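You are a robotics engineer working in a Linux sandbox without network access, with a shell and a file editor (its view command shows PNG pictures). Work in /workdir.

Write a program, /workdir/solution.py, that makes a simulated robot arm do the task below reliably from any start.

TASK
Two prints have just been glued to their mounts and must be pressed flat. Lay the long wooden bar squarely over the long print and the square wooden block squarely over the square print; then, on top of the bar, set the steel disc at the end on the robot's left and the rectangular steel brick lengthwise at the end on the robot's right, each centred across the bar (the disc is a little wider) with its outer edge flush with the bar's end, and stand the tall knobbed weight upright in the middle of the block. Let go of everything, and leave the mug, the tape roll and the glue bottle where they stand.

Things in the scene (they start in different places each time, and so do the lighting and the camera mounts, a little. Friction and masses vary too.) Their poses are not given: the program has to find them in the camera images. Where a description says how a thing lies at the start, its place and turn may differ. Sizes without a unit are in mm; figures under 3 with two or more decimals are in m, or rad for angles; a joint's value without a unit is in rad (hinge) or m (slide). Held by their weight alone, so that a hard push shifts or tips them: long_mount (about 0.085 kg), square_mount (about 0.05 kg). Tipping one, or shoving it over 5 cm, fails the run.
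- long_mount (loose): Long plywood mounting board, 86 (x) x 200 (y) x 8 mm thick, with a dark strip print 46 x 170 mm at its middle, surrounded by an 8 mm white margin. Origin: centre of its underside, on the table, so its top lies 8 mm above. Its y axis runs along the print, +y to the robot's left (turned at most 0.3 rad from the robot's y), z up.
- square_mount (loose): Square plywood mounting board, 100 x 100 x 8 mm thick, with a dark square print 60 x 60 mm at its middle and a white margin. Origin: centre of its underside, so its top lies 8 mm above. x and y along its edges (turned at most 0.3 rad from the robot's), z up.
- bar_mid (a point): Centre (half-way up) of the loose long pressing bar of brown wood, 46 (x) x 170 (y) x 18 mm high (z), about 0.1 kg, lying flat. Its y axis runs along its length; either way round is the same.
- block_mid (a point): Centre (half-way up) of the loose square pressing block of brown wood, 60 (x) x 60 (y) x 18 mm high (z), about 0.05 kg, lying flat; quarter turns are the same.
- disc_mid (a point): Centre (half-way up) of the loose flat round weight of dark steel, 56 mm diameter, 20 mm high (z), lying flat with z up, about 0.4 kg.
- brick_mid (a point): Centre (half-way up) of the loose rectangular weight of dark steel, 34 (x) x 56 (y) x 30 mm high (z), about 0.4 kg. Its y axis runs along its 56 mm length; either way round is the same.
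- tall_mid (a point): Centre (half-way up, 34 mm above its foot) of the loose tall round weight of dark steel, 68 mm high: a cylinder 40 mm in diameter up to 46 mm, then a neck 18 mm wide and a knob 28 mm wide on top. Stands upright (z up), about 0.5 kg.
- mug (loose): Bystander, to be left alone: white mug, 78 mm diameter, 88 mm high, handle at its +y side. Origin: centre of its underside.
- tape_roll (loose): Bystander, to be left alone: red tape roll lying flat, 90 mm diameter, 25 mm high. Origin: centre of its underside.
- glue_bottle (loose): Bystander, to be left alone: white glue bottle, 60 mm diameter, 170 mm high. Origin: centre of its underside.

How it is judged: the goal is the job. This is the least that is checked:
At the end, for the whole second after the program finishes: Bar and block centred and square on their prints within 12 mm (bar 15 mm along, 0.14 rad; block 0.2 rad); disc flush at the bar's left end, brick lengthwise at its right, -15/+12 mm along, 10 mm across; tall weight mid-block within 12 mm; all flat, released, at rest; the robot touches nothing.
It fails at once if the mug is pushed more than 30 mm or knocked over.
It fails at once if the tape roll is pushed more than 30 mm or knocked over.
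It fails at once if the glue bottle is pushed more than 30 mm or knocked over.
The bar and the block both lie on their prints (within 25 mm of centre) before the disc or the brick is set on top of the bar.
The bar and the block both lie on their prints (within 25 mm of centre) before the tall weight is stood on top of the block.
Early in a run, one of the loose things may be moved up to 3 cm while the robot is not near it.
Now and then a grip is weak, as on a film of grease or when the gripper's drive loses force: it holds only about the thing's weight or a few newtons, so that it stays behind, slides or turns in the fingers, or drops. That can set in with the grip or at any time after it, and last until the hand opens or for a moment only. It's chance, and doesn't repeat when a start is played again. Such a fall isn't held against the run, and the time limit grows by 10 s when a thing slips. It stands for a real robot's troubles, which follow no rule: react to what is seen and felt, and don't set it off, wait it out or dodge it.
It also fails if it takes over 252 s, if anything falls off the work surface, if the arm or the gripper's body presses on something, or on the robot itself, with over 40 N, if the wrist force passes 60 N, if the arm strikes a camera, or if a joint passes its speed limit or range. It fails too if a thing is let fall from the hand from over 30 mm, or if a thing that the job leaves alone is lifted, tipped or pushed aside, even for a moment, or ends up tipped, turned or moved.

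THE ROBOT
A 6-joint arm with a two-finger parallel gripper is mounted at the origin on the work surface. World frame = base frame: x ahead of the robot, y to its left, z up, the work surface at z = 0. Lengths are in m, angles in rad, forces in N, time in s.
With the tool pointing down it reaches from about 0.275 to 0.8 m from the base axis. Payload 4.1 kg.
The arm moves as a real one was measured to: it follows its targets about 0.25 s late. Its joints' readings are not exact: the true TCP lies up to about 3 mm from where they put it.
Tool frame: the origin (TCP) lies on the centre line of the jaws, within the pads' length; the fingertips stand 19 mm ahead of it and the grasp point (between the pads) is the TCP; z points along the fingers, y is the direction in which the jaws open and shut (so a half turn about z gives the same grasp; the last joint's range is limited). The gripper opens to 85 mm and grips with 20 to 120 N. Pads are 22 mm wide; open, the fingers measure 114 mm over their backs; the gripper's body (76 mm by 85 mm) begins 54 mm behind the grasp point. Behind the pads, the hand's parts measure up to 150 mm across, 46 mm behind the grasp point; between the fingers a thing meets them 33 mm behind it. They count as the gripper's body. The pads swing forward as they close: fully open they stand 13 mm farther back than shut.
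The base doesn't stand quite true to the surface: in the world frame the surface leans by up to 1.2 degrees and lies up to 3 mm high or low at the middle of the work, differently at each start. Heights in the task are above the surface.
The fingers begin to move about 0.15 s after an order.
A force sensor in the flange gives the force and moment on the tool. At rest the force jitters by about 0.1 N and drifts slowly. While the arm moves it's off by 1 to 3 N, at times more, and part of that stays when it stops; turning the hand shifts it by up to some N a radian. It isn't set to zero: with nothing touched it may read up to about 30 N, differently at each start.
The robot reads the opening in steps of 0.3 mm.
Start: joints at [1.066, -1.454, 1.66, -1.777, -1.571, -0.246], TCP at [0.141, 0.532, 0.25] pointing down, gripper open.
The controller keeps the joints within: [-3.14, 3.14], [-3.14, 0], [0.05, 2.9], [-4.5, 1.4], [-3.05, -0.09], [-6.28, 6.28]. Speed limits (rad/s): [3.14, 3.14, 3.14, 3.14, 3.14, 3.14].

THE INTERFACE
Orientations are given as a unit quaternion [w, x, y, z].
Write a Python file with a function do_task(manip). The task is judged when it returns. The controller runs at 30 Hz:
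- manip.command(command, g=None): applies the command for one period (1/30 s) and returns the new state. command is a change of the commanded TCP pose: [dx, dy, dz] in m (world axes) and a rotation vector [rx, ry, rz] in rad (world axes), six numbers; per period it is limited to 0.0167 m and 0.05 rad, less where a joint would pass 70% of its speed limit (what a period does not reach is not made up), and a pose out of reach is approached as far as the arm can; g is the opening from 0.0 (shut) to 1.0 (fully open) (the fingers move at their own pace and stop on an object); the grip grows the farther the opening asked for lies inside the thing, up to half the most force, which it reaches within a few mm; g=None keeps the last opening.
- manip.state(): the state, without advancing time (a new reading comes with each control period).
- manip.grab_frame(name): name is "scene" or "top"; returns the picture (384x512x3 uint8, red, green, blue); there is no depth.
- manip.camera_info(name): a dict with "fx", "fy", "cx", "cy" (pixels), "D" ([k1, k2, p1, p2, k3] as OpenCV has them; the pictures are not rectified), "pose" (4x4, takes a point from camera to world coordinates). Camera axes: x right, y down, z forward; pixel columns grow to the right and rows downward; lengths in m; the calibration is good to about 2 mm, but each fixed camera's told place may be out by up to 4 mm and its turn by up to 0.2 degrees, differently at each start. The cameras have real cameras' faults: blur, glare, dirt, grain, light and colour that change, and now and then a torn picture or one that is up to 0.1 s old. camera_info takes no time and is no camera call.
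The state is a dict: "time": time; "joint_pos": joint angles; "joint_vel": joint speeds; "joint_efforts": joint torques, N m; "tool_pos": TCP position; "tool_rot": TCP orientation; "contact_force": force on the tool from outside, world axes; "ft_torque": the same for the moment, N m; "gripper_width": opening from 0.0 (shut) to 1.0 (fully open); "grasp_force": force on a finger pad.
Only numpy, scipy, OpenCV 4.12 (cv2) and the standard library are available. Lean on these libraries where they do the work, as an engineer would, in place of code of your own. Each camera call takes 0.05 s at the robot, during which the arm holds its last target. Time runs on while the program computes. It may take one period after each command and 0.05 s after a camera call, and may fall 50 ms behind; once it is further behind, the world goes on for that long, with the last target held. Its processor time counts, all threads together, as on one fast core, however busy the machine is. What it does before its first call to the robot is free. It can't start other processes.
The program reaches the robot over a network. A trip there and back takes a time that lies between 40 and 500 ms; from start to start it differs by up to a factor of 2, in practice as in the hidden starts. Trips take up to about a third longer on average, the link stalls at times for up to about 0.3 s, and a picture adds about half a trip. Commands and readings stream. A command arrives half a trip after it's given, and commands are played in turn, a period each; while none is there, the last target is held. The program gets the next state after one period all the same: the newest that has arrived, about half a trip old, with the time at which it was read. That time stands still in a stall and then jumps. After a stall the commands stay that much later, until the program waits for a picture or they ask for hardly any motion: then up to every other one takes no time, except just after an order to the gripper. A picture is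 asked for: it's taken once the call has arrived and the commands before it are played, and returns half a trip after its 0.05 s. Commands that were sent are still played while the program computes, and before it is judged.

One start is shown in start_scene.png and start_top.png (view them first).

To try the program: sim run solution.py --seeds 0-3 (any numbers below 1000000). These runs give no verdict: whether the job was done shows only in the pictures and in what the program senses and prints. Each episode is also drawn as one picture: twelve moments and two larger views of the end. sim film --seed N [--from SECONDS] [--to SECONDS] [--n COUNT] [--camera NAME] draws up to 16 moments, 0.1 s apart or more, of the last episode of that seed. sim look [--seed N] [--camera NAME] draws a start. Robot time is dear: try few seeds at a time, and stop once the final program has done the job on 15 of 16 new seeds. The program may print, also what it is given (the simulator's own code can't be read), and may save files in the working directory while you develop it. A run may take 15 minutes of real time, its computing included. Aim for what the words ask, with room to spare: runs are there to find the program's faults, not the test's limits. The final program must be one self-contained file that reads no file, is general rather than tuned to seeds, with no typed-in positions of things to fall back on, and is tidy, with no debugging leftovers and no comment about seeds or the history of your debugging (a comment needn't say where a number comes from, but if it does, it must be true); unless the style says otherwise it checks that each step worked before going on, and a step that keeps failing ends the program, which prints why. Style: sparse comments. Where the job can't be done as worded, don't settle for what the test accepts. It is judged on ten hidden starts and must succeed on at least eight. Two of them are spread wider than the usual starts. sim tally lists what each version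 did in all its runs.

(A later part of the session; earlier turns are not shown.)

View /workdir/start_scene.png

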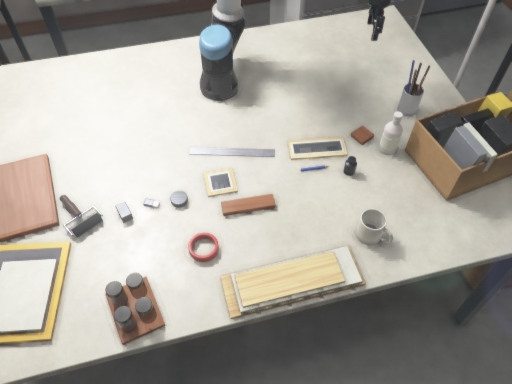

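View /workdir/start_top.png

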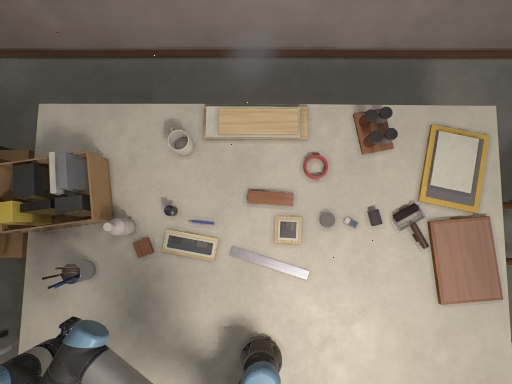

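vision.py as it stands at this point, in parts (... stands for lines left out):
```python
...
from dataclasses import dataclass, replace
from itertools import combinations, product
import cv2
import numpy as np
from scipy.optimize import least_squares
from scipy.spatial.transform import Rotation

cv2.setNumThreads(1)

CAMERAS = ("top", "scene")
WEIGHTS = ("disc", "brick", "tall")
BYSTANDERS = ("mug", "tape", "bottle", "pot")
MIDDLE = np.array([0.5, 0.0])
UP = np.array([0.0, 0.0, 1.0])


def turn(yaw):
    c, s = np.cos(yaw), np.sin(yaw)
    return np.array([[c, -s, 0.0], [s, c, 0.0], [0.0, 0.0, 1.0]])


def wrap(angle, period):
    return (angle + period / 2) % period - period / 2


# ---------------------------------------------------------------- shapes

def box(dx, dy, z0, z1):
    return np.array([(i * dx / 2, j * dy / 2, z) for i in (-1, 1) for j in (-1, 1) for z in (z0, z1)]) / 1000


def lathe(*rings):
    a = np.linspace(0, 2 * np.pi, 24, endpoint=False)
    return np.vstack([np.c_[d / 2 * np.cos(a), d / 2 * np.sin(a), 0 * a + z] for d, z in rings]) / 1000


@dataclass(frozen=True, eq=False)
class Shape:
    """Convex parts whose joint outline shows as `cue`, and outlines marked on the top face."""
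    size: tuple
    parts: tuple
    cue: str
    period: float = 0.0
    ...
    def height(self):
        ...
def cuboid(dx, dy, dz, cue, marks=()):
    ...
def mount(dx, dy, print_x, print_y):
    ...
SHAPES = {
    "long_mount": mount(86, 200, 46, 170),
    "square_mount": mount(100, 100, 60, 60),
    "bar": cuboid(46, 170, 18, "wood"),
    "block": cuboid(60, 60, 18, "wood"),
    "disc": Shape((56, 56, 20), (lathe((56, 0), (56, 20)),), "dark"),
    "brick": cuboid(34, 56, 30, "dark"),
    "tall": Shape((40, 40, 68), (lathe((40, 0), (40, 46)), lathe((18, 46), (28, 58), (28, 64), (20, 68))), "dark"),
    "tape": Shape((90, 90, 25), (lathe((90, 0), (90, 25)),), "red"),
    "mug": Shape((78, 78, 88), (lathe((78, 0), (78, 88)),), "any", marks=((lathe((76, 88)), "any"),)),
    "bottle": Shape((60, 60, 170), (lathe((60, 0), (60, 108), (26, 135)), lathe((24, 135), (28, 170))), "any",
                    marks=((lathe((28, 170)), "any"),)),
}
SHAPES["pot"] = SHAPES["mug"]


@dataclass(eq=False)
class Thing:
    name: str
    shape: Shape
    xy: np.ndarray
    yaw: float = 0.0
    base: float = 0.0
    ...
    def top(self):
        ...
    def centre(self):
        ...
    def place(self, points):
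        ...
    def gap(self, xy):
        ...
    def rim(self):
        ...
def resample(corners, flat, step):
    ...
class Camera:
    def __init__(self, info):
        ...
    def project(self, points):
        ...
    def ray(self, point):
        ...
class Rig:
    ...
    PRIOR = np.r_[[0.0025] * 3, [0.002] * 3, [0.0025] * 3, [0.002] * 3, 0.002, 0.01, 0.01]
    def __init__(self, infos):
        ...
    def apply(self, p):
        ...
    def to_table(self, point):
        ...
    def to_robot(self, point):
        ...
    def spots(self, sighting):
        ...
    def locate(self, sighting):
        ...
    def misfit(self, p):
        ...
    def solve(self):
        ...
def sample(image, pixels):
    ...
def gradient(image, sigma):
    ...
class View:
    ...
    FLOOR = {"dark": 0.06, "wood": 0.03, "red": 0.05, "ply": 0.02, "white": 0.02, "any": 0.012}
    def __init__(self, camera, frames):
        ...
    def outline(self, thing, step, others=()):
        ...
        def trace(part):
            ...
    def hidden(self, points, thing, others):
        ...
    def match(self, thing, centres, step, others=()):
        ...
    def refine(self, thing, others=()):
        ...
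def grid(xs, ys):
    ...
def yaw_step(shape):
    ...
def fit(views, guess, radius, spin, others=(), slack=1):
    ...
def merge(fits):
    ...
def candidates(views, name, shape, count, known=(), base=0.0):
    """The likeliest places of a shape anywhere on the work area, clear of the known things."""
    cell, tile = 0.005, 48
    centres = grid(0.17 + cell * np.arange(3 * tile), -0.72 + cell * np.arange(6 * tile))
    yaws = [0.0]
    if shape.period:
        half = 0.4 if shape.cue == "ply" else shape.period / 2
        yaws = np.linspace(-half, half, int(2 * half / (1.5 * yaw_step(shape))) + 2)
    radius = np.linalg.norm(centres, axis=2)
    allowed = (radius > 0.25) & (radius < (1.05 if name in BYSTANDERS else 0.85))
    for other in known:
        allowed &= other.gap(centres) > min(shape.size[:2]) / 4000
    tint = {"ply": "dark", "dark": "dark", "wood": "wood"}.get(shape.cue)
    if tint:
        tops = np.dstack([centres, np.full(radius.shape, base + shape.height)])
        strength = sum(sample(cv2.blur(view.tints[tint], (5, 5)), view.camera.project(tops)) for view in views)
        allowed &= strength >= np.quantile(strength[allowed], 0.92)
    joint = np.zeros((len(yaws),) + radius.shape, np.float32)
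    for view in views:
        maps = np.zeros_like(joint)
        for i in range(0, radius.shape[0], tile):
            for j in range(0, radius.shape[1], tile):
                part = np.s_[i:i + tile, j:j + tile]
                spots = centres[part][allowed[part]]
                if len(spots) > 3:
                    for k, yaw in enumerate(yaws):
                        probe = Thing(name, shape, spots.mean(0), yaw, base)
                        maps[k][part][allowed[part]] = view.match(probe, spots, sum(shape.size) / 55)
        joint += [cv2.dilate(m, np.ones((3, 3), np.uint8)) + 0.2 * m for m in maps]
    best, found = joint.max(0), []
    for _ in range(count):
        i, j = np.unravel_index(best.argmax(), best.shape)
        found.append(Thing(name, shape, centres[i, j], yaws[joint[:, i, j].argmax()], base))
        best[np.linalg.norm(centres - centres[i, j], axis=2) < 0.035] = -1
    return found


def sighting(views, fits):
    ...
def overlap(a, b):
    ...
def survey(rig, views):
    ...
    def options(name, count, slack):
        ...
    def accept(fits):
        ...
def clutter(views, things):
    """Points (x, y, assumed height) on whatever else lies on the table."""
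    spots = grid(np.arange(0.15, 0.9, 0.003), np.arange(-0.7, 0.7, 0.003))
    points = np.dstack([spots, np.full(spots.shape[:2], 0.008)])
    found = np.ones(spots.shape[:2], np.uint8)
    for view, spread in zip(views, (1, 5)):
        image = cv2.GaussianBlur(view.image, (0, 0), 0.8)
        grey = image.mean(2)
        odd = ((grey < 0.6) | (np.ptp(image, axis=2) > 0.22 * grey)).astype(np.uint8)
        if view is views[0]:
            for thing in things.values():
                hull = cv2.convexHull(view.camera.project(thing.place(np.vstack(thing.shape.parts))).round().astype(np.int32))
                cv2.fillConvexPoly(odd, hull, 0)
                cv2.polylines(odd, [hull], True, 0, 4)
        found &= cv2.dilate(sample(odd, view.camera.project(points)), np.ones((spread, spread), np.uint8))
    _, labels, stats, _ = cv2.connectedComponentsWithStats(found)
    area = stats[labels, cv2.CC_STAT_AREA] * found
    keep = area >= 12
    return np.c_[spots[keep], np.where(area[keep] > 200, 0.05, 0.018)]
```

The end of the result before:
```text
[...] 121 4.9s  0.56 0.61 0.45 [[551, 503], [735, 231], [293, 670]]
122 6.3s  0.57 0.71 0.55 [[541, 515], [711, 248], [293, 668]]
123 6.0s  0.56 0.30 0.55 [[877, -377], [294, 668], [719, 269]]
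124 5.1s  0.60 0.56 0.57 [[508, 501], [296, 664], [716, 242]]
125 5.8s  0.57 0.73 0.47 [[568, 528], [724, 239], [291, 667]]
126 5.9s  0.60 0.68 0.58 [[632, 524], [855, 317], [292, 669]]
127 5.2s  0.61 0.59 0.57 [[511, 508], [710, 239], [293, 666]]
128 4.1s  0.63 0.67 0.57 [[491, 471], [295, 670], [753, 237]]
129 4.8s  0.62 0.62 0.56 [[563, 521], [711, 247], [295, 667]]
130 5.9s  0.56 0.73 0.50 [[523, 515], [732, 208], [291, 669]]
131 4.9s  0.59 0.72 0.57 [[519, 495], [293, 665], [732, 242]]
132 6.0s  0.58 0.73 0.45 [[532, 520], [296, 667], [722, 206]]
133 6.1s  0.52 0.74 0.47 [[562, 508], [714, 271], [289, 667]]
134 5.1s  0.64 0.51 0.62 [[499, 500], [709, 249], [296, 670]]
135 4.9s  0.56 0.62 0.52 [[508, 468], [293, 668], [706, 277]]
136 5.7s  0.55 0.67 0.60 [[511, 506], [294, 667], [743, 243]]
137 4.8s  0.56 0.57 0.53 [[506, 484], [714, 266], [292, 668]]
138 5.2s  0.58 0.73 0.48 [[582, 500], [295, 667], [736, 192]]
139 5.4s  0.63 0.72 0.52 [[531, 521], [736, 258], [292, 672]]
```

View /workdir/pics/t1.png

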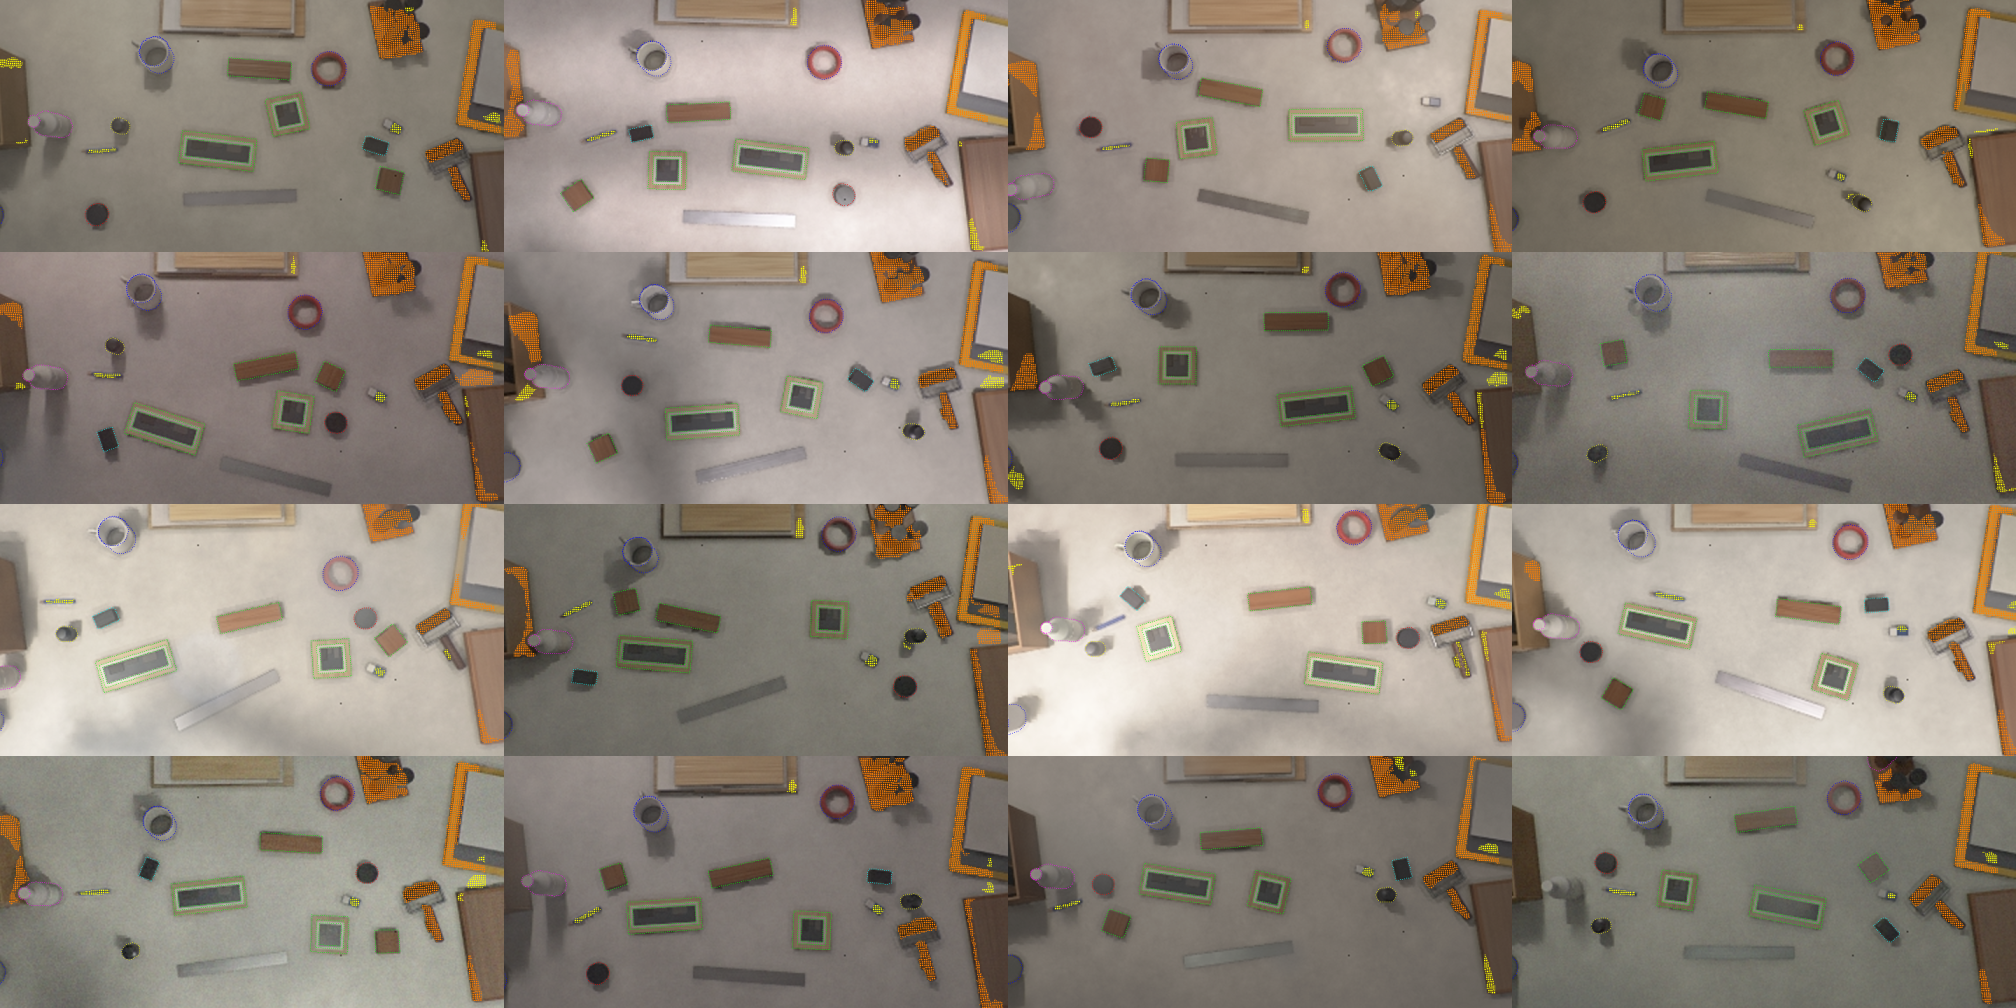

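```bash
cd /workdir; python3 - <<'E'
s=open('vision.py').read()
s=s.replace('(1.05 if name in BYSTANDERS else 0.85)','(1.05 if name in ("mug", "pot", "tape") else 0.88)')
s=s.replace('''        if view is views[0]:
''','''        if view is views[0]:
            sharp = np.linalg.norm(view.edges["any"], axis=2) > 0.05
            blue = (image[..., 2] - image[..., 0] > 0.2 * grey).astype(np.uint8)
            odd |= sharp & cv2.dilate(blue, cv2.getStructuringElement(cv2.MORPH_ELLIPSE, (15, 15)))
''')
open('vision.py','w').write(s)
E
cat > task.py <<'E'


class Scene:
    """What is where, kept up to date from the pictures."""

    def __init__(self, manip):
        self.manip = manip
        self.rig = Rig([manip.camera_info(name) for name in CAMERAS])
        for _ in range(3):
            self.views = self.shoot(3)
            self.rig.pairs.clear()
            self.things = survey(self.rig, self.views)
            missing = [name for name in (*GOALS, "long_mount", "square_mount") if self.things[name].score < SEEN]
            if not missing:
                break
        else:
            raise Failure(f"cannot find: {', '.join(missing)}")
        self.fits = {}
        self.track()
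        self.clutter = clutter(self.views, self.things)

    def shoot(self, count):
        return [View(camera, [self.manip.grab_frame(name) for _ in range(count)])
                for camera, name in zip(self.rig.cameras, CAMERAS)]

    def support(self, thing):
        """Height of whatever would carry the thing where it is."""
        below = [t for t in self.things.values() if t.name in CARRIERS[:(*CARRIERS, thing.name).index(thing.name)]]
        return max([t.top for t in below if t.gap(thing.xy) < 0], default=0.0)

    def follow(self, guess, views, radius=0.036):
        """Fit a thing near a guess, at the height of whatever is under it."""
        for _ in range(2):
            fits = fit(views, guess, radius, 0.3, self.things.values(), len(views) - 1)
            found = merge(fits)
            if abs(self.support(found) - guess.base) < 0.001:
                break
            guess, radius = replace(found, base=self.support(found)), 0.018
        return fits

    def search(self, name):
        """Look for a thing everywhere, in every way it can lie."""
        rivals = [t for t in self.things.values() if t.name != name and t.shape.cue in (SHAPES[name].cue, "any")]
        found = []
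        for shape in (SHAPES[name], *TOPPLED.get(name, ())):
            for guess in candidates(self.views, name, shape, 5, rivals):
                found.append(self.follow(replace(guess, base=self.support(guess)), self.views, 0.021))
        return [f for f in found if not any(overlap(merge(f), rival) for rival in rivals)]

    def track(self, handled=None):
        """Refit everything to the present views; returns the names that no longer fit."""
        unseen = []
        for name in sorted(self.things, key=lambda n: n != handled):
            fits = self.follow(self.things[name], self.views)
            if name == handled and merge(fits).score < CLEARLY_SEEN:
                fits = max([fits, *self.search(name)], key=lambda f: merge(f).score)
            if merge(fits).score >= SEEN:
                self.things[name], self.fits[name] = merge(fits), fits
            elif name not in BYSTANDERS:
                unseen.append(name)
        return unseen

    def look(self, handled=None):
        for count in (1, 3, 3):
            self.views = self.shoot(count)
            unseen = self.track(handled)
            if not unseen:
                return
            handled = unseen[0]
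        raise Failure(f"lost sight of: {', '.join(unseen)}")

    def disturbed(self, names):
        """Whether the oblique camera, which sees under the hand, shows that one of these has moved."""
        view = View(self.rig.cameras[1], [self.manip.grab_frame(CAMERAS[1])])
        for name in set(names) & set(self.fits):
            before = self.fits[name][1]
            now = self.follow(before, [view])[0]
            stayed = view.match(before, before.xy[None], 1.0, self.things.values())[0]
            if np.linalg.norm(now.xy - before.xy) > 0.004 and now.score > max(0.6 * before.score, stayed + 0.1):
                return True
        return False

    def obstacles(self, skip):
        """Points (x, y, height) that outline everything but one thing."""
        clouds = [self.clutter]
        for thing in self.things.values():
            if thing.name == "bottle":
                clouds.append(thing.place(np.vstack(thing.shape.parts)))
            elif thing.name != skip:
                rim = thing.rim()
                clouds.append(np.c_[rim, np.full(len(rim), thing.top)])
            if thing.name in ("mug", "pot"):
                clouds.append(thing.place(MUG_HANDLE))
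        return np.vstack(clouds)

    def goal(self, name):
        carrier, along, _ = GOALS[name]
        under = self.things[carrier]
        yaw = wrap(under.yaw, np.pi)
        return Thing(name, SHAPES[name], under.xy + along * turn(yaw)[:2, 1], yaw, under.top)

    def error(self, name):
        """Distance from the goal, with a turn counted by how far it moves the thing's ends."""
        thing, goal = self.things[name], self.goal(name)
        if thing.shape is not goal.shape:
            return np.inf
        twist = wrap(thing.yaw - goal.yaw, goal.shape.period) if goal.shape.period else 0.0
        return max(np.linalg.norm(thing.xy - goal.xy), abs(twist) * max(goal.shape.size[1] / 2000, 0.05))


# ---------------------------------------------------------------- hand geometry

def reach_of_tips(width):
    """How far the fingertips stand ahead of the TCP at an opening."""
    return 0.019 - 0.013 * (width / FULL_OPENING) ** 2.3


def hand_slabs(width):
    """Boxes around the hand: half size along tool x, half size along the jaws, underside above the TCP."""
    return np.array([(0.012, width / 2 + 0.015, -reach_of_tips(width)),
                     (0.016, width / 2 + 0.026, 0.012),
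                     (0.020, 0.054 + width / 4, 0.030),
                     (0.038, 0.043, 0.050),
                     (0.050, 0.050, 0.150)])


def slab_gaps(slabs, xy, yaw, points):
    local = np.abs((points[:, :2] - xy) @ turn(yaw)[:2, :2])
    q = local - slabs[:, None, :2]
    return np.linalg.norm(np.maximum(q, 0), axis=2) + np.minimum(q.max(2), 0)


def clearance(slabs, position, yaw, points):
    """Sideways room between the hand and whatever is high enough to meet it."""
    gaps = slab_gaps(slabs, position[:2], yaw, points)
    return gaps[points[:, 2] + 0.002 > position[2] + slabs[:, 2:]].min(initial=1.0)


def passing_height(slabs, spots, yaws, points, margin):
    """The lowest TCP height at which the hand grazes nothing along a route."""
    needs = points[:, 2] - slabs[:, 2:]
    return max(needs[slab_gaps(slabs, xy, yaw, points) < margin].max(initial=0.0) for xy, yaw in zip(spots, yaws))


def route(start, end):
    """A straight line, bent where it would come too near the base."""
    spots = np.linspace(start, end, 2 + int(np.linalg.norm(end - start) / 0.015))
    radius = np.linalg.norm(spots, axis=1, keepdims=True)
    return spots * np.maximum(1, min(0.3, radius[0, 0], radius[-1, 0]) / radius)


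@dataclass
class Grasp:
    """A hold from above: the hand's yaw at pick and place, and the TCP's height over the thing's foot."""
    yaw: float
    place_yaw: float
    width: float
    length: float
    height: float
    opening: float
    room: float = 0.0
    merit: float = 0.0


def plan_grasp(thing, goal, points, hand_yaw, wanted_axis=None):
    shape = thing.shape
    near = points[np.minimum(*(np.linalg.norm(points[:, :2] - t.xy, axis=1) for t in (thing, goal))) < 0.15]
    if shape.period:
        sides = [(thing.yaw, shape.size[1], shape.size[0]), (thing.yaw + np.pi / 2, shape.size[0], shape.size[1])]
        twist = wrap(goal.yaw - thing.yaw, shape.period)
        twists = [twist] if shape.period > 2 else [twist, twist - np.copysign(np.pi / 2, twist)]
    else:
        sides = [(yaw, *shape.size[:2]) for yaw in np.arange(12) * np.pi / 12]
        twists = np.arange(-2, 3) * np.pi / 6
    options = []
    for (yaw, width, length), twist, spare, rise in product(sides, twists, (0.024, 0.016), (0.0, 0.005)):
        if width > 70:
            continue
        yaw = 0.7 * hand_yaw + wrap(yaw - 0.7 * hand_yaw, np.pi)
        width, length = width / 1000, length / 1000
        height = max(0.0055, shape.height - 0.042, 0.25 * shape.height) + rise + reach_of_tips(width)
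        grasp = Grasp(yaw, yaw + twist, width, length, height, width + spare)
        slabs = np.vstack([hand_slabs(grasp.opening), hand_slabs(width)])
        grasp.room = min(clearance(slabs, np.r_[t.xy, t.base + height], y, near)
                         for t, y in ((thing, grasp.yaw), (goal, grasp.place_yaw)))
        grasp.merit = (min(grasp.room, 0.012) + 0.1 * min(grasp.room, 0.04) + 0.7 * spare - 1.5 * rise - 0.1 * width
                       - 0.001 * abs(twist) - 0.0003 * abs(yaw - hand_yaw))
        if wanted_axis is not None:
            grasp.merit += 0.003 * abs(turn(grasp.place_yaw)[:2, 1] @ wanted_axis)
        options.append(grasp)
    return max(options, key=lambda g: g.merit)


# ---------------------------------------------------------------- arm

class Arm:
    """Moves the TCP in the table frame, with the hand pointing down at a yaw."""

    def __init__(self, manip, rig):
        self.manip, self.rig = manip, rig
        self.state = manip.state()
        self.command = np.array(self.state["tool_pos"])
        self.rotation = Rotation.from_quat(self.state["tool_rot"], scalar_first=True)
        self.yaw = self.rotation.as_euler("xyz")[2]
        self.held = None

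    @property
    def position(self):
        return self.rig.to_table(self.command)

    @property
    def width(self):
        return self.state["gripper_width"] * FULL_OPENING

    def step(self, command=None, rotation=None, opening=None):
        command = self.command if command is None else command
        rotation = self.rotation if rotation is None else rotation
        change = np.r_[command - self.command, (rotation * self.rotation.inv()).as_rotvec()]
        self.state = self.manip.command(change, None if opening is None else min(opening / FULL_OPENING, 1.0))
        self.command, self.rotation = command, rotation
        if self.held is not None and self.width < self.held - 0.004:
            self.held = None
            raise Slip

    def glide(self, points, yaw, speed):
        """Follow a polyline with gentle starts and stops, turning to the yaw on the way."""
        path = np.vstack([self.command, self.rig.to_robot(np.atleast_2d(points))])
        along = np.r_[0, np.cumsum(np.linalg.norm(np.diff(path, axis=0), axis=1) + 1e-9)]
        start, first_yaw = self.rotation, self.yaw
        end = Rotation.from_matrix(self.rig.lean @ turn(yaw) @ np.diag([1.0, -1.0, -1.0]))
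        spin = Rotation.from_rotvec(self.rig.lean @ UP * (yaw - first_yaw))
        trim = (end * (spin * start).inv()).as_rotvec()
        cruise = max(along[-1] / speed, abs(yaw - first_yaw) / 1.1, np.linalg.norm(trim) / 0.6, 0.15)
        shares = np.cumsum(np.convolve(np.ones(int(cruise * RATE) + 1), np.hanning(16)[1:-1]))
        for share in shares / shares[-1]:
            self.yaw = first_yaw + share * (yaw - first_yaw)
            spin = Rotation.from_rotvec(self.rig.lean @ UP * (self.yaw - first_yaw))
            self.step(np.array([np.interp(share * along[-1], along, axis) for axis in path.T]),
                      Rotation.from_rotvec(share * trim) * spin * start)

    def to_height(self, z, speed=0.2):
        self.glide(np.r_[self.position[:2], z], self.yaw, speed)

    def settle(self, within=0.0006):
        """Wait until the readings show the arm at its target; make up any motion the controller dropped."""
        for _ in range(3):
            for _ in range(int(2.5 * RATE)):
                self.step()
                if np.linalg.norm(self.state["tool_pos"] - self.command) < within:
                    return
            target = self.position
            self.command = np.array(self.state["tool_pos"])
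            self.rotation = Rotation.from_quat(self.state["tool_rot"], scalar_first=True)
            self.glide(target, self.yaw, 0.05)
        raise Failure(f"the arm cannot reach {self.position.round(3)}")

    def readings(self, key, count):
        values = []
        for _ in range(count):
            self.step()
            values.append(self.state[key])
        return np.array(values)

    def set_opening(self, opening):
        self.held = None
        for _ in range(3 * RATE):
            self.step(opening=opening)
            if abs(self.width - opening) < 0.002:
                return
        raise Failure("the fingers do not open")

    def grip(self):
        """Shut the fingers and wait until they have stopped."""
        first, last, since = self.width, self.width, self.state["time"]
        for _ in range(3 * RATE):
            self.step(opening=0.0)
            if abs(self.width - last) > 0.0004:
                last, since = self.width, self.state["time"]
            elif self.width < first - 0.003 and self.state["time"] - since > 0.2:
                break

    def feel_down(self, expected, floor, lead):
        """Sink until something is felt and stay just above it; returns the TCP there, or None at the floor.

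        The arm is stiff and the readings are late, so the command never runs more than `lead` ahead
        of the last reading. That bounds the force, whatever the link does.
        """
        self.settle()
        rest = np.median(self.readings("contact_force", 8)[:, 2])
        sag = self.command[2] - self.state["tool_pos"][2]
        for _ in range(25 * RATE):
            read = self.state["tool_pos"][2] + sag
            if self.state["contact_force"][2] - rest > CONTACT_FORCE:
                touch = np.r_[self.command[:2], read]
                self.step(touch + 0.0015 * UP)
                self.readings("time", 2)
                self.step(touch + 0.0003 * UP)
                return touch
            height = self.position[2]
            if height <= floor:
                return None
            ahead = lead if height > expected else min(lead, FINGER_LEAD)
            self.step(np.r_[self.command[:2], np.clip(read - ahead, self.command[2] - 2.5 * ahead / RATE, self.command[2])])
        return None


# ---------------------------------------------------------------- the job

class Job:
    def __init__(self, manip):
        self.scene = Scene(manip)
        self.rig = self.scene.rig
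        self.arm = Arm(manip, self.rig)
        self.tries = dict.fromkeys(GOALS, 0)

    def travel(self, xy, yaw, z, opening):
        """Take the empty hand to a place, over everything on the way."""
        arm = self.arm
        spots = route(arm.position[:2], xy)
        safe = passing_height(hand_slabs(FULL_OPENING), spots, np.linspace(arm.yaw, yaw, len(spots)),
                              self.scene.obstacles(None), 0.03) + 0.025
        if arm.position[2] < safe - 0.001:
            arm.to_height(safe)
        arm.step(opening=opening)
        arm.glide(np.c_[spots, np.linspace(arm.position[2], max(z, safe), len(spots))][1:], yaw, 0.35)

    def look(self, handled=None):
        """Draw the arm back, on the side where the work goes on, and take new pictures."""
        pending = [n for n in GOALS if n != handled and self.scene.error(n) > CLOSE_ENOUGH]
        side = np.sign(self.scene.things[pending[0]].xy[1] if pending else self.arm.position[1]) or 1.0
        if self.arm.position[2] < HOVER:
            self.arm.to_height(HOVER)
        self.travel(PARK * (1, side), self.arm.yaw, PARK_HEIGHT, None)
        self.arm.readings("time", 4)
        self.scene.look(handled)

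    def hover(self, thing, yaw, opening):
        """Wait over a thing; False if it, or what matters for moving it, has shifted since the last look."""
        self.travel(thing.xy, yaw, HOVER + thing.base, opening)
        near = [t.name for t in self.scene.things.values() if t.gap(thing.xy) < 0.12]
        return not self.scene.disturbed([*near, GOALS[thing.name][0]])

    def gauge_height(self):
        """Touch the top of the bar, since the cameras give the surface's lean better than its height."""
        for _ in range(3):
            bar = self.scene.things["bar"]
            if self.hover(bar, wrap(bar.yaw, np.pi) + np.pi / 2, 0.02):
                expected = bar.top + reach_of_tips(0.02)
                self.arm.to_height(expected + 0.008, 0.12)
                touch = self.arm.feel_down(expected, expected - 0.009, FINGER_LEAD)
                self.arm.to_height(expected + 0.025)
                if touch is not None:
                    self.rig.touches.append((touch, expected))
                    self.rig.solve()
                    self.scene.track()
                    return
            self.look()
        raise Failure("the bar is not felt where it is seen")

    def pick(self, thing, grasp):
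        arm = self.arm
        arm.set_opening(grasp.opening)
        arm.to_height(thing.base + grasp.height, 0.12)
        arm.settle()
        arm.grip()
        if abs(arm.width + 0.001 - grasp.width) > 0.005:
            print(f"{thing.name}: the fingers stopped at {arm.width * 1000:.0f} mm, not on its sides")
            arm.set_opening(grasp.opening)
            return False
        arm.held = arm.width
        return True

    def carry(self, thing, goal, grasp):
        """Carry the thing low, with room for it to slide in the fingers, and set it down by feel."""
        arm = self.arm
        tips = grasp.height - reach_of_tips(grasp.width)
        slide = min(thing.shape.height - tips, 0.021)
        droop = 0.0
        while True:
            try:
                spots = route(arm.position[:2], goal.xy)
                slabs = np.vstack([hand_slabs(grasp.width), (grasp.length / 2, grasp.width / 2, -grasp.height - droop)])
                safe = passing_height(slabs, spots, np.linspace(arm.yaw, grasp.place_yaw, len(spots)),
                                      self.scene.obstacles(thing.name), 0.008)
                landing = goal.base + grasp.height
                height = max(safe + 0.012, landing + droop + slide, thing.base + grasp.height + 0.008,
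                             thing.shape.height + reach_of_tips(0) + 0.005 if len(spots) > 4 else 0.0)
                arm.to_height(height, 0.12)
                arm.glide(np.c_[spots, np.full(len(spots), height)][1:], grasp.place_yaw, 0.18)
                if height > landing + droop + slide + 0.001:
                    arm.to_height(landing + droop + slide, 0.1)
                arm.feel_down(landing - 0.001, landing - 0.004, HELD_LEAD)
                arm.readings("time", 6)
                return True
            except Slip:
                widths = arm.readings("gripper_width", 10) * FULL_OPENING
                while np.ptp(widths) > 0.001:
                    widths = arm.readings("gripper_width", 10) * FULL_OPENING
                if arm.width < 0.008:
                    return False
                arm.held, droop = arm.width, thing.shape.height - tips - slide

    def transfer(self, name, goal):
        """One try at moving a thing, ending with a fresh look at the result."""
        scene, arm = self.scene, self.arm
        thing = scene.things[name]
        known_axes = [axis for _, _, axis in self.rig.anchors]
        wanted = np.array([-known_axes[-1][1], known_axes[-1][0]]) if known_axes else None
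        grasp = plan_grasp(thing, goal, scene.obstacles(name), arm.yaw, wanted)
        if not self.hover(thing, grasp.yaw, grasp.opening):
            print(f"something has moved; looking again before taking the {name}")
            return self.look()
        if not self.pick(thing, grasp):
            return self.look(name)
        if not self.carry(thing, goal, grasp):
            print(f"{name}: slipped out of the fingers")
            arm.to_height(arm.position[2] + 0.04)
            return self.look(name)
        released_at, axis = arm.command, turn(arm.yaw)[:2, 1]
        arm.set_opening(grasp.opening)
        scene.things[name] = replace(goal)
        self.look(name)
        fits = scene.fits[name]
        if min(f.score for f in fits) > SEEN and np.linalg.norm(scene.things[name].xy - goal.xy) < 0.012:
            self.rig.anchors.append((sighting(scene.views, fits), released_at, axis))
            self.rig.solve()
            scene.track()

    def next_name(self):
        """The wood comes first; of the weights, those with room around them."""
        scene = self.scene
        late = self.arm.state["time"] > TIME_LIMIT - 35 * (1 + sum(scene.error(n) > ACCEPTABLE for n in GOALS))
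        loaded = {GOALS[n][0] for n in WEIGHTS if scene.things[n].base > 0.02}
        pending = [n for n in GOALS
                   if scene.error(n) > (ACCEPTABLE if late or n in loaded or self.tries[n] >= 3 else CLOSE_ENOUGH)]
        if not pending or pending[0] not in WEIGHTS:
            return pending[0] if pending else None
        return max(pending, key=lambda n: min(plan_grasp(scene.things[n], scene.goal(n), scene.obstacles(n), 0.0).room, 0.01))

    def run(self):
        self.gauge_height()
        while name := self.next_name():
            if self.tries[name] >= MOST_TRIES:
                raise Failure(f"the {name} is still not in place after {MOST_TRIES} tries")
            if self.arm.state["time"] > TIME_LIMIT - 22:
                raise Failure(f"out of time with the {name} not in place")
            self.tries[name] += 1
            self.transfer(name, self.scene.goal(name))
        print("done; offsets seen (mm):", {name: round(1000 * float(self.scene.error(name)), 1) for name in GOALS})


def do_task(manip):
    try:
        Job(manip).run()
    except Failure as reason:
        print(f"stopped: {reason}")
E
python3 - <<'E'
s=open('/workdir/vision.py').read()
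s=s.replace('''UP = np.array([0.0, 0.0, 1.0])
''','''UP = np.array([0.0, 0.0, 1.0])

# What each thing goes on, and how far to the left along it.
GOALS = {"bar": ("long_mount", 0.0), "block": ("square_mount", 0.0),
         "disc": ("bar", 0.057), "brick": ("bar", -0.057), "tall": ("block", 0.0)}
CARRIERS = ("long_mount", "square_mount", "bar", "block")
CLOSE_ENOUGH, ACCEPTABLE = 0.004, 0.008
SEEN, CLEARLY_SEEN = 0.3, 0.5
MOST_TRIES, TIME_LIMIT = 6, 252

RATE = 30
FULL_OPENING = 0.085
HOVER, PARK, PARK_HEIGHT = 0.11, np.array([0.25, 0.17]), 0.21
CONTACT_FORCE = 3.0
FINGER_LEAD, HELD_LEAD = 0.0006, 0.0014


class Failure(Exception):
    """A step keeps failing."""


class Slip(Exception):
    """The fingers have closed further than the thing they held allows."""
''')
s=s.replace('''SHAPES["pot"] = SHAPES["mug"]
''','''SHAPES["pot"] = SHAPES["mug"]
TOPPLED = {}
MUG_HANDLE = np.array([(0.072 * np.sin(a), 0.072 * np.cos(a), 0.075) for a in np.linspace(-0.8, 0.8, 13)])
''')
t=open('/workdir/task.py').read().replace("carrier, along, _ =","carrier, along =")
open('/workdir/solution.py','w').write(s+t)
E
cat > devtail.py <<'E'


# ---- development recorder
import pickle, os, traceback
_do=do_task
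class _Rec:
    def __init__(s,m): s.m=m;s.L=[];s.F=[];s.ev=[]
    def command(s,c,g=None):
        st=s.m.command(c,g);s.L.append((np.array(c),g,st));return st
    def state(s): return s.m.state()
    def camera_info(s,n): return s.m.camera_info(n)
    def grab_frame(s,n):
        f=s.m.grab_frame(n);s.F.append((n,s.m.state()['time'],f));return f
_R=[None]
def _t(): return _R[0].m.state()['time']
def _wrap(cls,name,show):
    f=getattr(cls,name)
    def g(self,*a,**k):
        i=len(_R[0].L);r=f(self,*a,**k)
        msg=show(self,a,r,i)
        if msg: print('%5.1f'%_t(),msg)
        return r
    setattr(cls,name,g)
def _look(s,a,r,i):
    _R[0].ev.append((len(_R[0].F),a,{n:(t.xy.copy(),t.yaw,t.base,t.shape.size) for n,t in s.things.items()},s.rig.unknowns.copy()))
    h=a[0] if a else None
    m='look '+' '.join('%.2f'%t.score for t in s.things.values())
    if h: m+=' | %s %s d=%s err %.1f sc %s'%(h,s.things[h].shape.size,((s.things[h].xy-s.goal(h).xy)*1000).round(1),s.error(h)*1000,[round(float(f.score),2) for f in s.fits[h]])
    return m
_wrap(Scene,'look',_look)
def _feel(s,a,r,i):
    f0=_R[0].L[i][2]['contact_force'][2];_R[0].feel=(i,f0)
    return 'feel '+('none' if r is None else '%.1f'%((s.rig.to_table(r)[2]-a[0])*1000))+' %.1fs'%((len(_R[0].L)-i)/30)
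_wrap(Arm,'feel_down',_feel)
_wrap(Job,'pick',lambda s,a,r,i:'pick %s %s w %.1f/%.0f open %.0f room %.0f h %.1f F %.0f twist %.2f'%(a[0].name,(a[0].xy*1000).round(),s.arm.width*1000,a[1].width*1000,a[1].opening*1000,a[1].room*1000,a[1].height*1000,s.arm.state['grasp_force'],a[1].place_yaw-a[1].yaw))
def do_task(m):
    r=_R[0]=_Rec(m)
    try: _do(r)
    except Exception: traceback.print_exc(file=__import__('sys').stdout)
    k='runs/%d.pkl'%(int(r.F[0][2].sum())%100000);print(k)
    pickle.dump(dict(L=r.L,F=r.F,ev=r.ev,info={n:m.camera_info(n) for n in CAMERAS}),open(k,'wb'))
E
mkdir -p runs; cat solution.py devtail.py > dev.py; time sim run dev.py --seeds 2,5
```

```text
seed 2: ran (170.17 s, 6.74 s of it while the program computed)
  peaks (forces smoothed over 0.04 s; joint_speed as a share of its limit): {'wrist_N': 19.35, 'joint_speed': 0.36}
  printed:
     21.6 feel -3.2 12.7s
     26.8 pick bar [684.  52.] w 44.3/46 open 70 room 165 h 21.3 F 64 twist -0.21
     36.3 feel 2.4 7.0s
     41.2 look 0.58 0.74 0.74 0.77 0.76 0.81 0.50 0.86 0.64 0.53 0.54 | bar (46, 170, 18) d=[-1.1 -0.3] err 1.2 sc [0.71, 0.78]
     46.7 pick block [ 651. -302.] w 58.0/60 open 84 room 49 h 18.7 F 68 twist -0.92
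     56.1 feel 2.8 5.9s
     60.7 look 0.58 0.57 0.75 0.70 0.76 0.78 0.49 0.86 0.64 0.54 0.56 | block (60, 60, 18) d=[-1.9  2.3] err 3.0 sc [0.67, 0.73]
     66.5 pick disc [357. 428.] w 53.5/56 open 80 room 73 h 19.5 F 64 twist 0.00
     77.2 feel 1.5 8.0s
     81.6 look 0.61 0.57 0.73 0.69 0.76 0.56 0.49 0.86 0.67 0.54 0.53 | disc (56, 56, 20) d=[ 2.1 -1.7] err 2.7 sc [0.6, 0.52]
     87.3 pick brick [526. 440.] w 54.5/56 open 80 room 13 h 21.5 F 69 twist -1.15
    101.6 feel 1.6 10.4s
    106.2 look 0.61 0.57 0.60 0.69 0.76 0.55 0.62 0.86 0.68 0.54 0.55 | brick (34, 56, 30) d=[-2.  -4.4] err 4.9 sc [0.58, 0.66]
    112.2 pick disc [471. 220.] w 53.5/56 open 80 room 69 h 19.5 F 63 twist 0.00
    121.2 feel 2.0 7.8s
    125.6 look 0.62 0.57 0.63 0.70 0.76 0.54 0.66 0.86 0.69 0.53 0.54 | disc (56, 56, 20) d=[-0.7 -1.1] err 1.3 sc [0.57, 0.51]
    130.8 pick disc [469. 226.] w 53.5/56 open 80 room 37 h 19.5 F 63 twist 0.00
    139.5 feel 2.0 7.6s
    144.4 look 0.61 0.58 0.64 0.69 0.76 0.54 0.65 0.86 0.68 0.54 0.54 | disc (56, 56, 20) d=[-0.3 -0.1] err 0.3 sc [0.59, 0.49]
    150.3 pick tall [ 413. -395.] w 37.3/40 open 64 room 76 h 42.7 F 61 twist 0.00
    163.4 feel 2.9 9.2s
    168.3 look 0.61 0.59 0.66 0.61 0.76 0.53 0.63 0.47 0.68 0.54 0.55 | tall (40, 40, 68) d=[-3.  -2.4] err 3.9 sc [0.34, 0.59]
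    done; offsets seen (mm): {'bar': 1.3, 'block': 3.5, 'disc': 0.7, 'brick': 1.4, 'tall': 3.6}
    runs/86842.pkl
seed 5: stopped at 148.71 s: the force at the wrist passed 60 N (148.71 s, 6.33 s of it while the program computed)
  peaks (forces smoothed over 0.04 s; joint_speed as a share of its limit): {'wrist_N': 61.31, 'joint_speed': 0.57}
  printed:
     20.4 feel -3.0 11.3s
     25.2 pick bar [675. -42.] w 44.3/46 open 70 room 57 h 21.3 F 64 twist -0.10
     33.7 feel 2.4 6.3s
     38.2 look 0.67 0.75 0.60 0.71 0.78 0.77 0.76 0.75 0.64 0.48 0.56 | bar (46, 170, 18) d=[-3.4 -4.2] err 5.4 sc [0.53, 0.68]
     44.0 pick block [ 606. -364.] w 58.0/60 open 84 room 35 h 18.7 F 68 twist -0.12
     55.1 feel 2.5 6.5s
     59.5 look 0.65 0.63 0.62 0.45 0.78 0.76 0.76 0.76 0.64 0.47 0.56 | block (60, 60, 18) d=[-1.7 -0.1] err 1.7 sc [0.45, 0.45]
     65.3 pick disc [333. 338.] w 53.8/56 open 80 room 427 h 19.5 F 63 twist 0.00
     77.5 feel 0.9 8.0s
     81.9 look 0.68 0.63 0.53 0.45 0.78 0.59 0.76 0.75 0.63 0.49 0.56 | disc (56, 56, 20) d=[3.3 5. ] err 6.0 sc [0.6, 0.57]
     87.7 pick disc [ 555. -132.] w 53.5/56 open 80 room 1000 h 19.5 F 64 twist 0.00
     96.0 feel 2.0 7.1s
    100.5 look 0.69 0.65 0.55 0.45 0.78 0.52 0.75 0.75 0.64 0.48 0.56 | disc (56, 56, 20) d=[-0.2  2.6] err 2.6 sc [0.53, 0.5]
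    105.5 pick brick [ 399. -373.] w 32.8/34 open 58 room 44 h 24.9 F 63 twist 1.38
    118.4 feel 0.8 10.3s
    122.6 look 0.67 0.65 0.44 0.43 0.78 0.52 0.58 0.76 0.64 0.50 0.56 | brick (34, 56, 30) d=[-0.8 -1.9] err 2.1 sc [0.63, 0.53]
    128.5 pick tall [652. 278.] w 37.3/40 open 64 room 23 h 42.7 F 61 twist 0.00
    140.3 feel 3.3 8.5s
    144.9 look 0.67 0.66 0.43 0.32 0.78 0.53 0.58 0.46 0.65 0.48 0.60 | tall (40, 40, 68) d=[-18.6  27. ] err 32.8 sc [0.4, 0.53]
seed 2 drawn, picture: /workdir/pics/film_11_2.png
seed 5 drawn, picture: /workdir/pics/film_11_5.png
2 run

real	6m17.797s
user	0m0.071s
sys	0m0.019s
```

View /workdir/pics/film_11_2.png

View /workdir/pics/film_11_5.png

```bash
cd /workdir; ls runs
```

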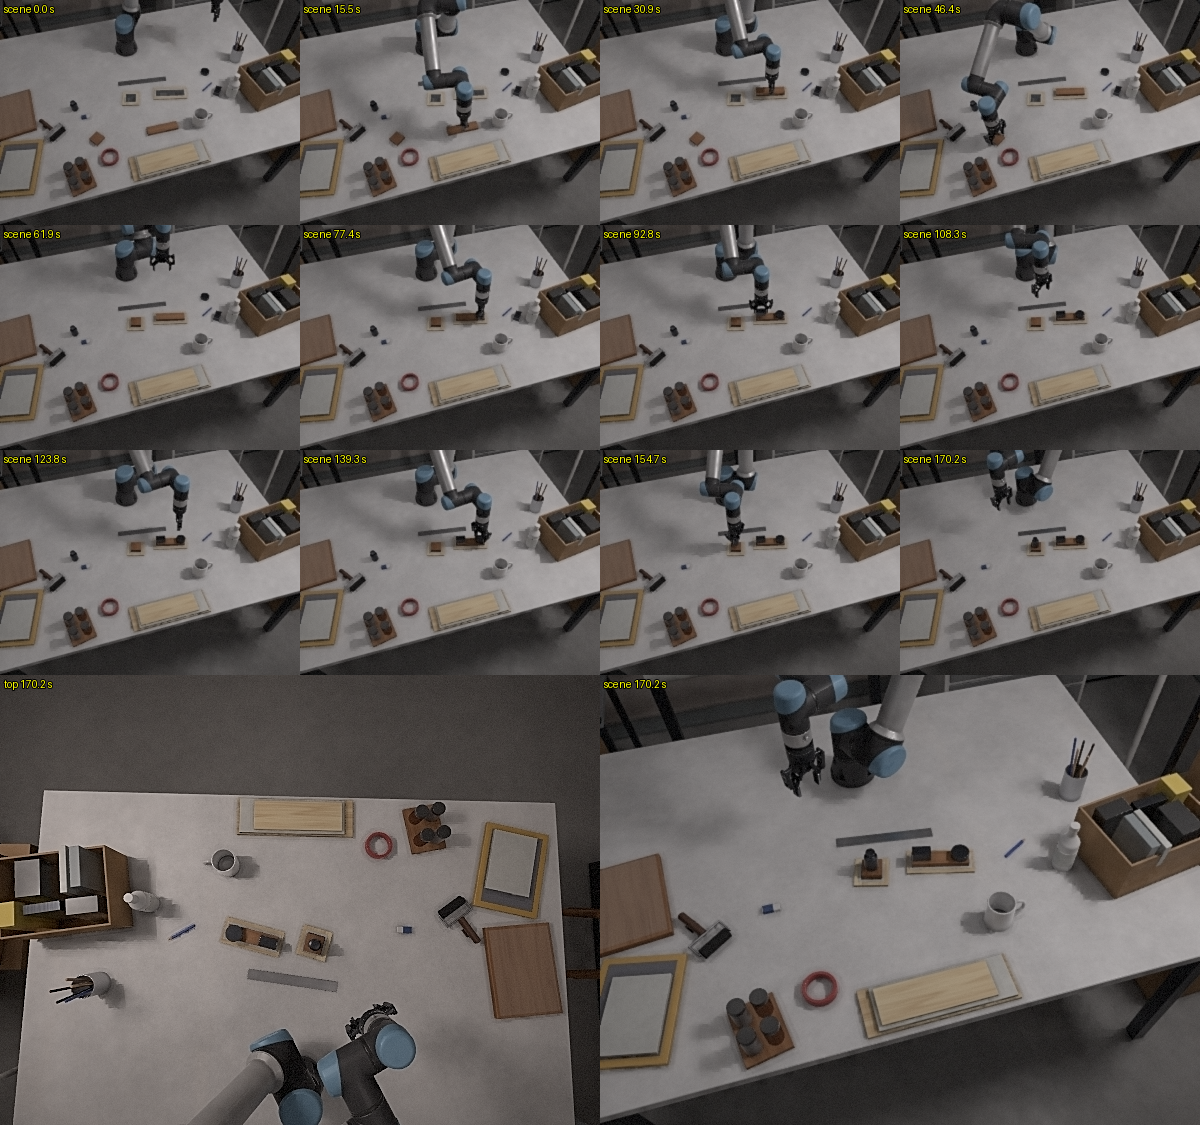

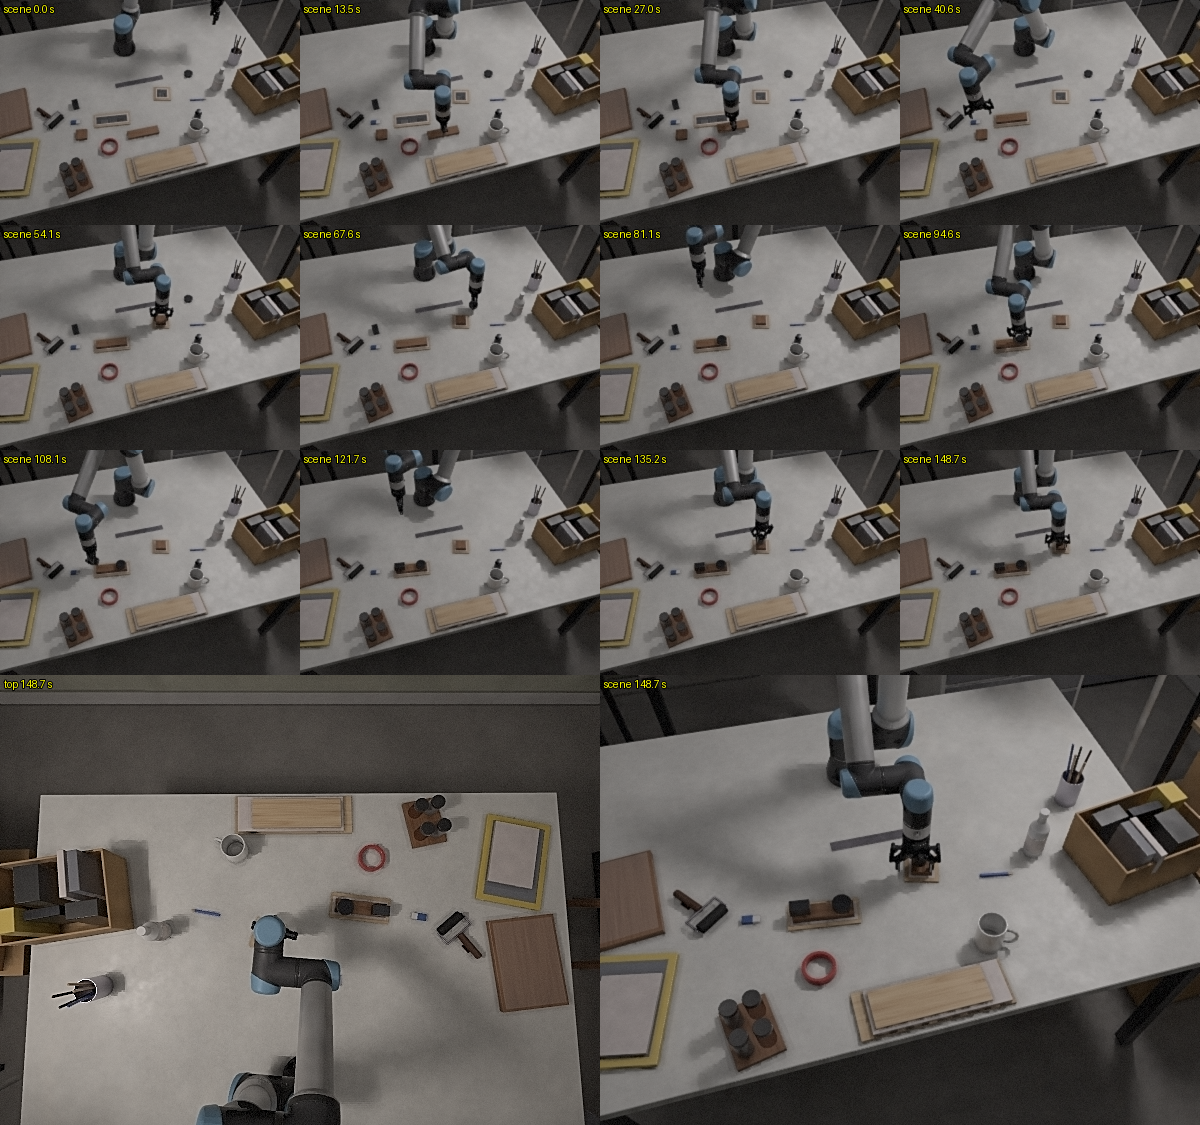

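```text
86842.pkl
```

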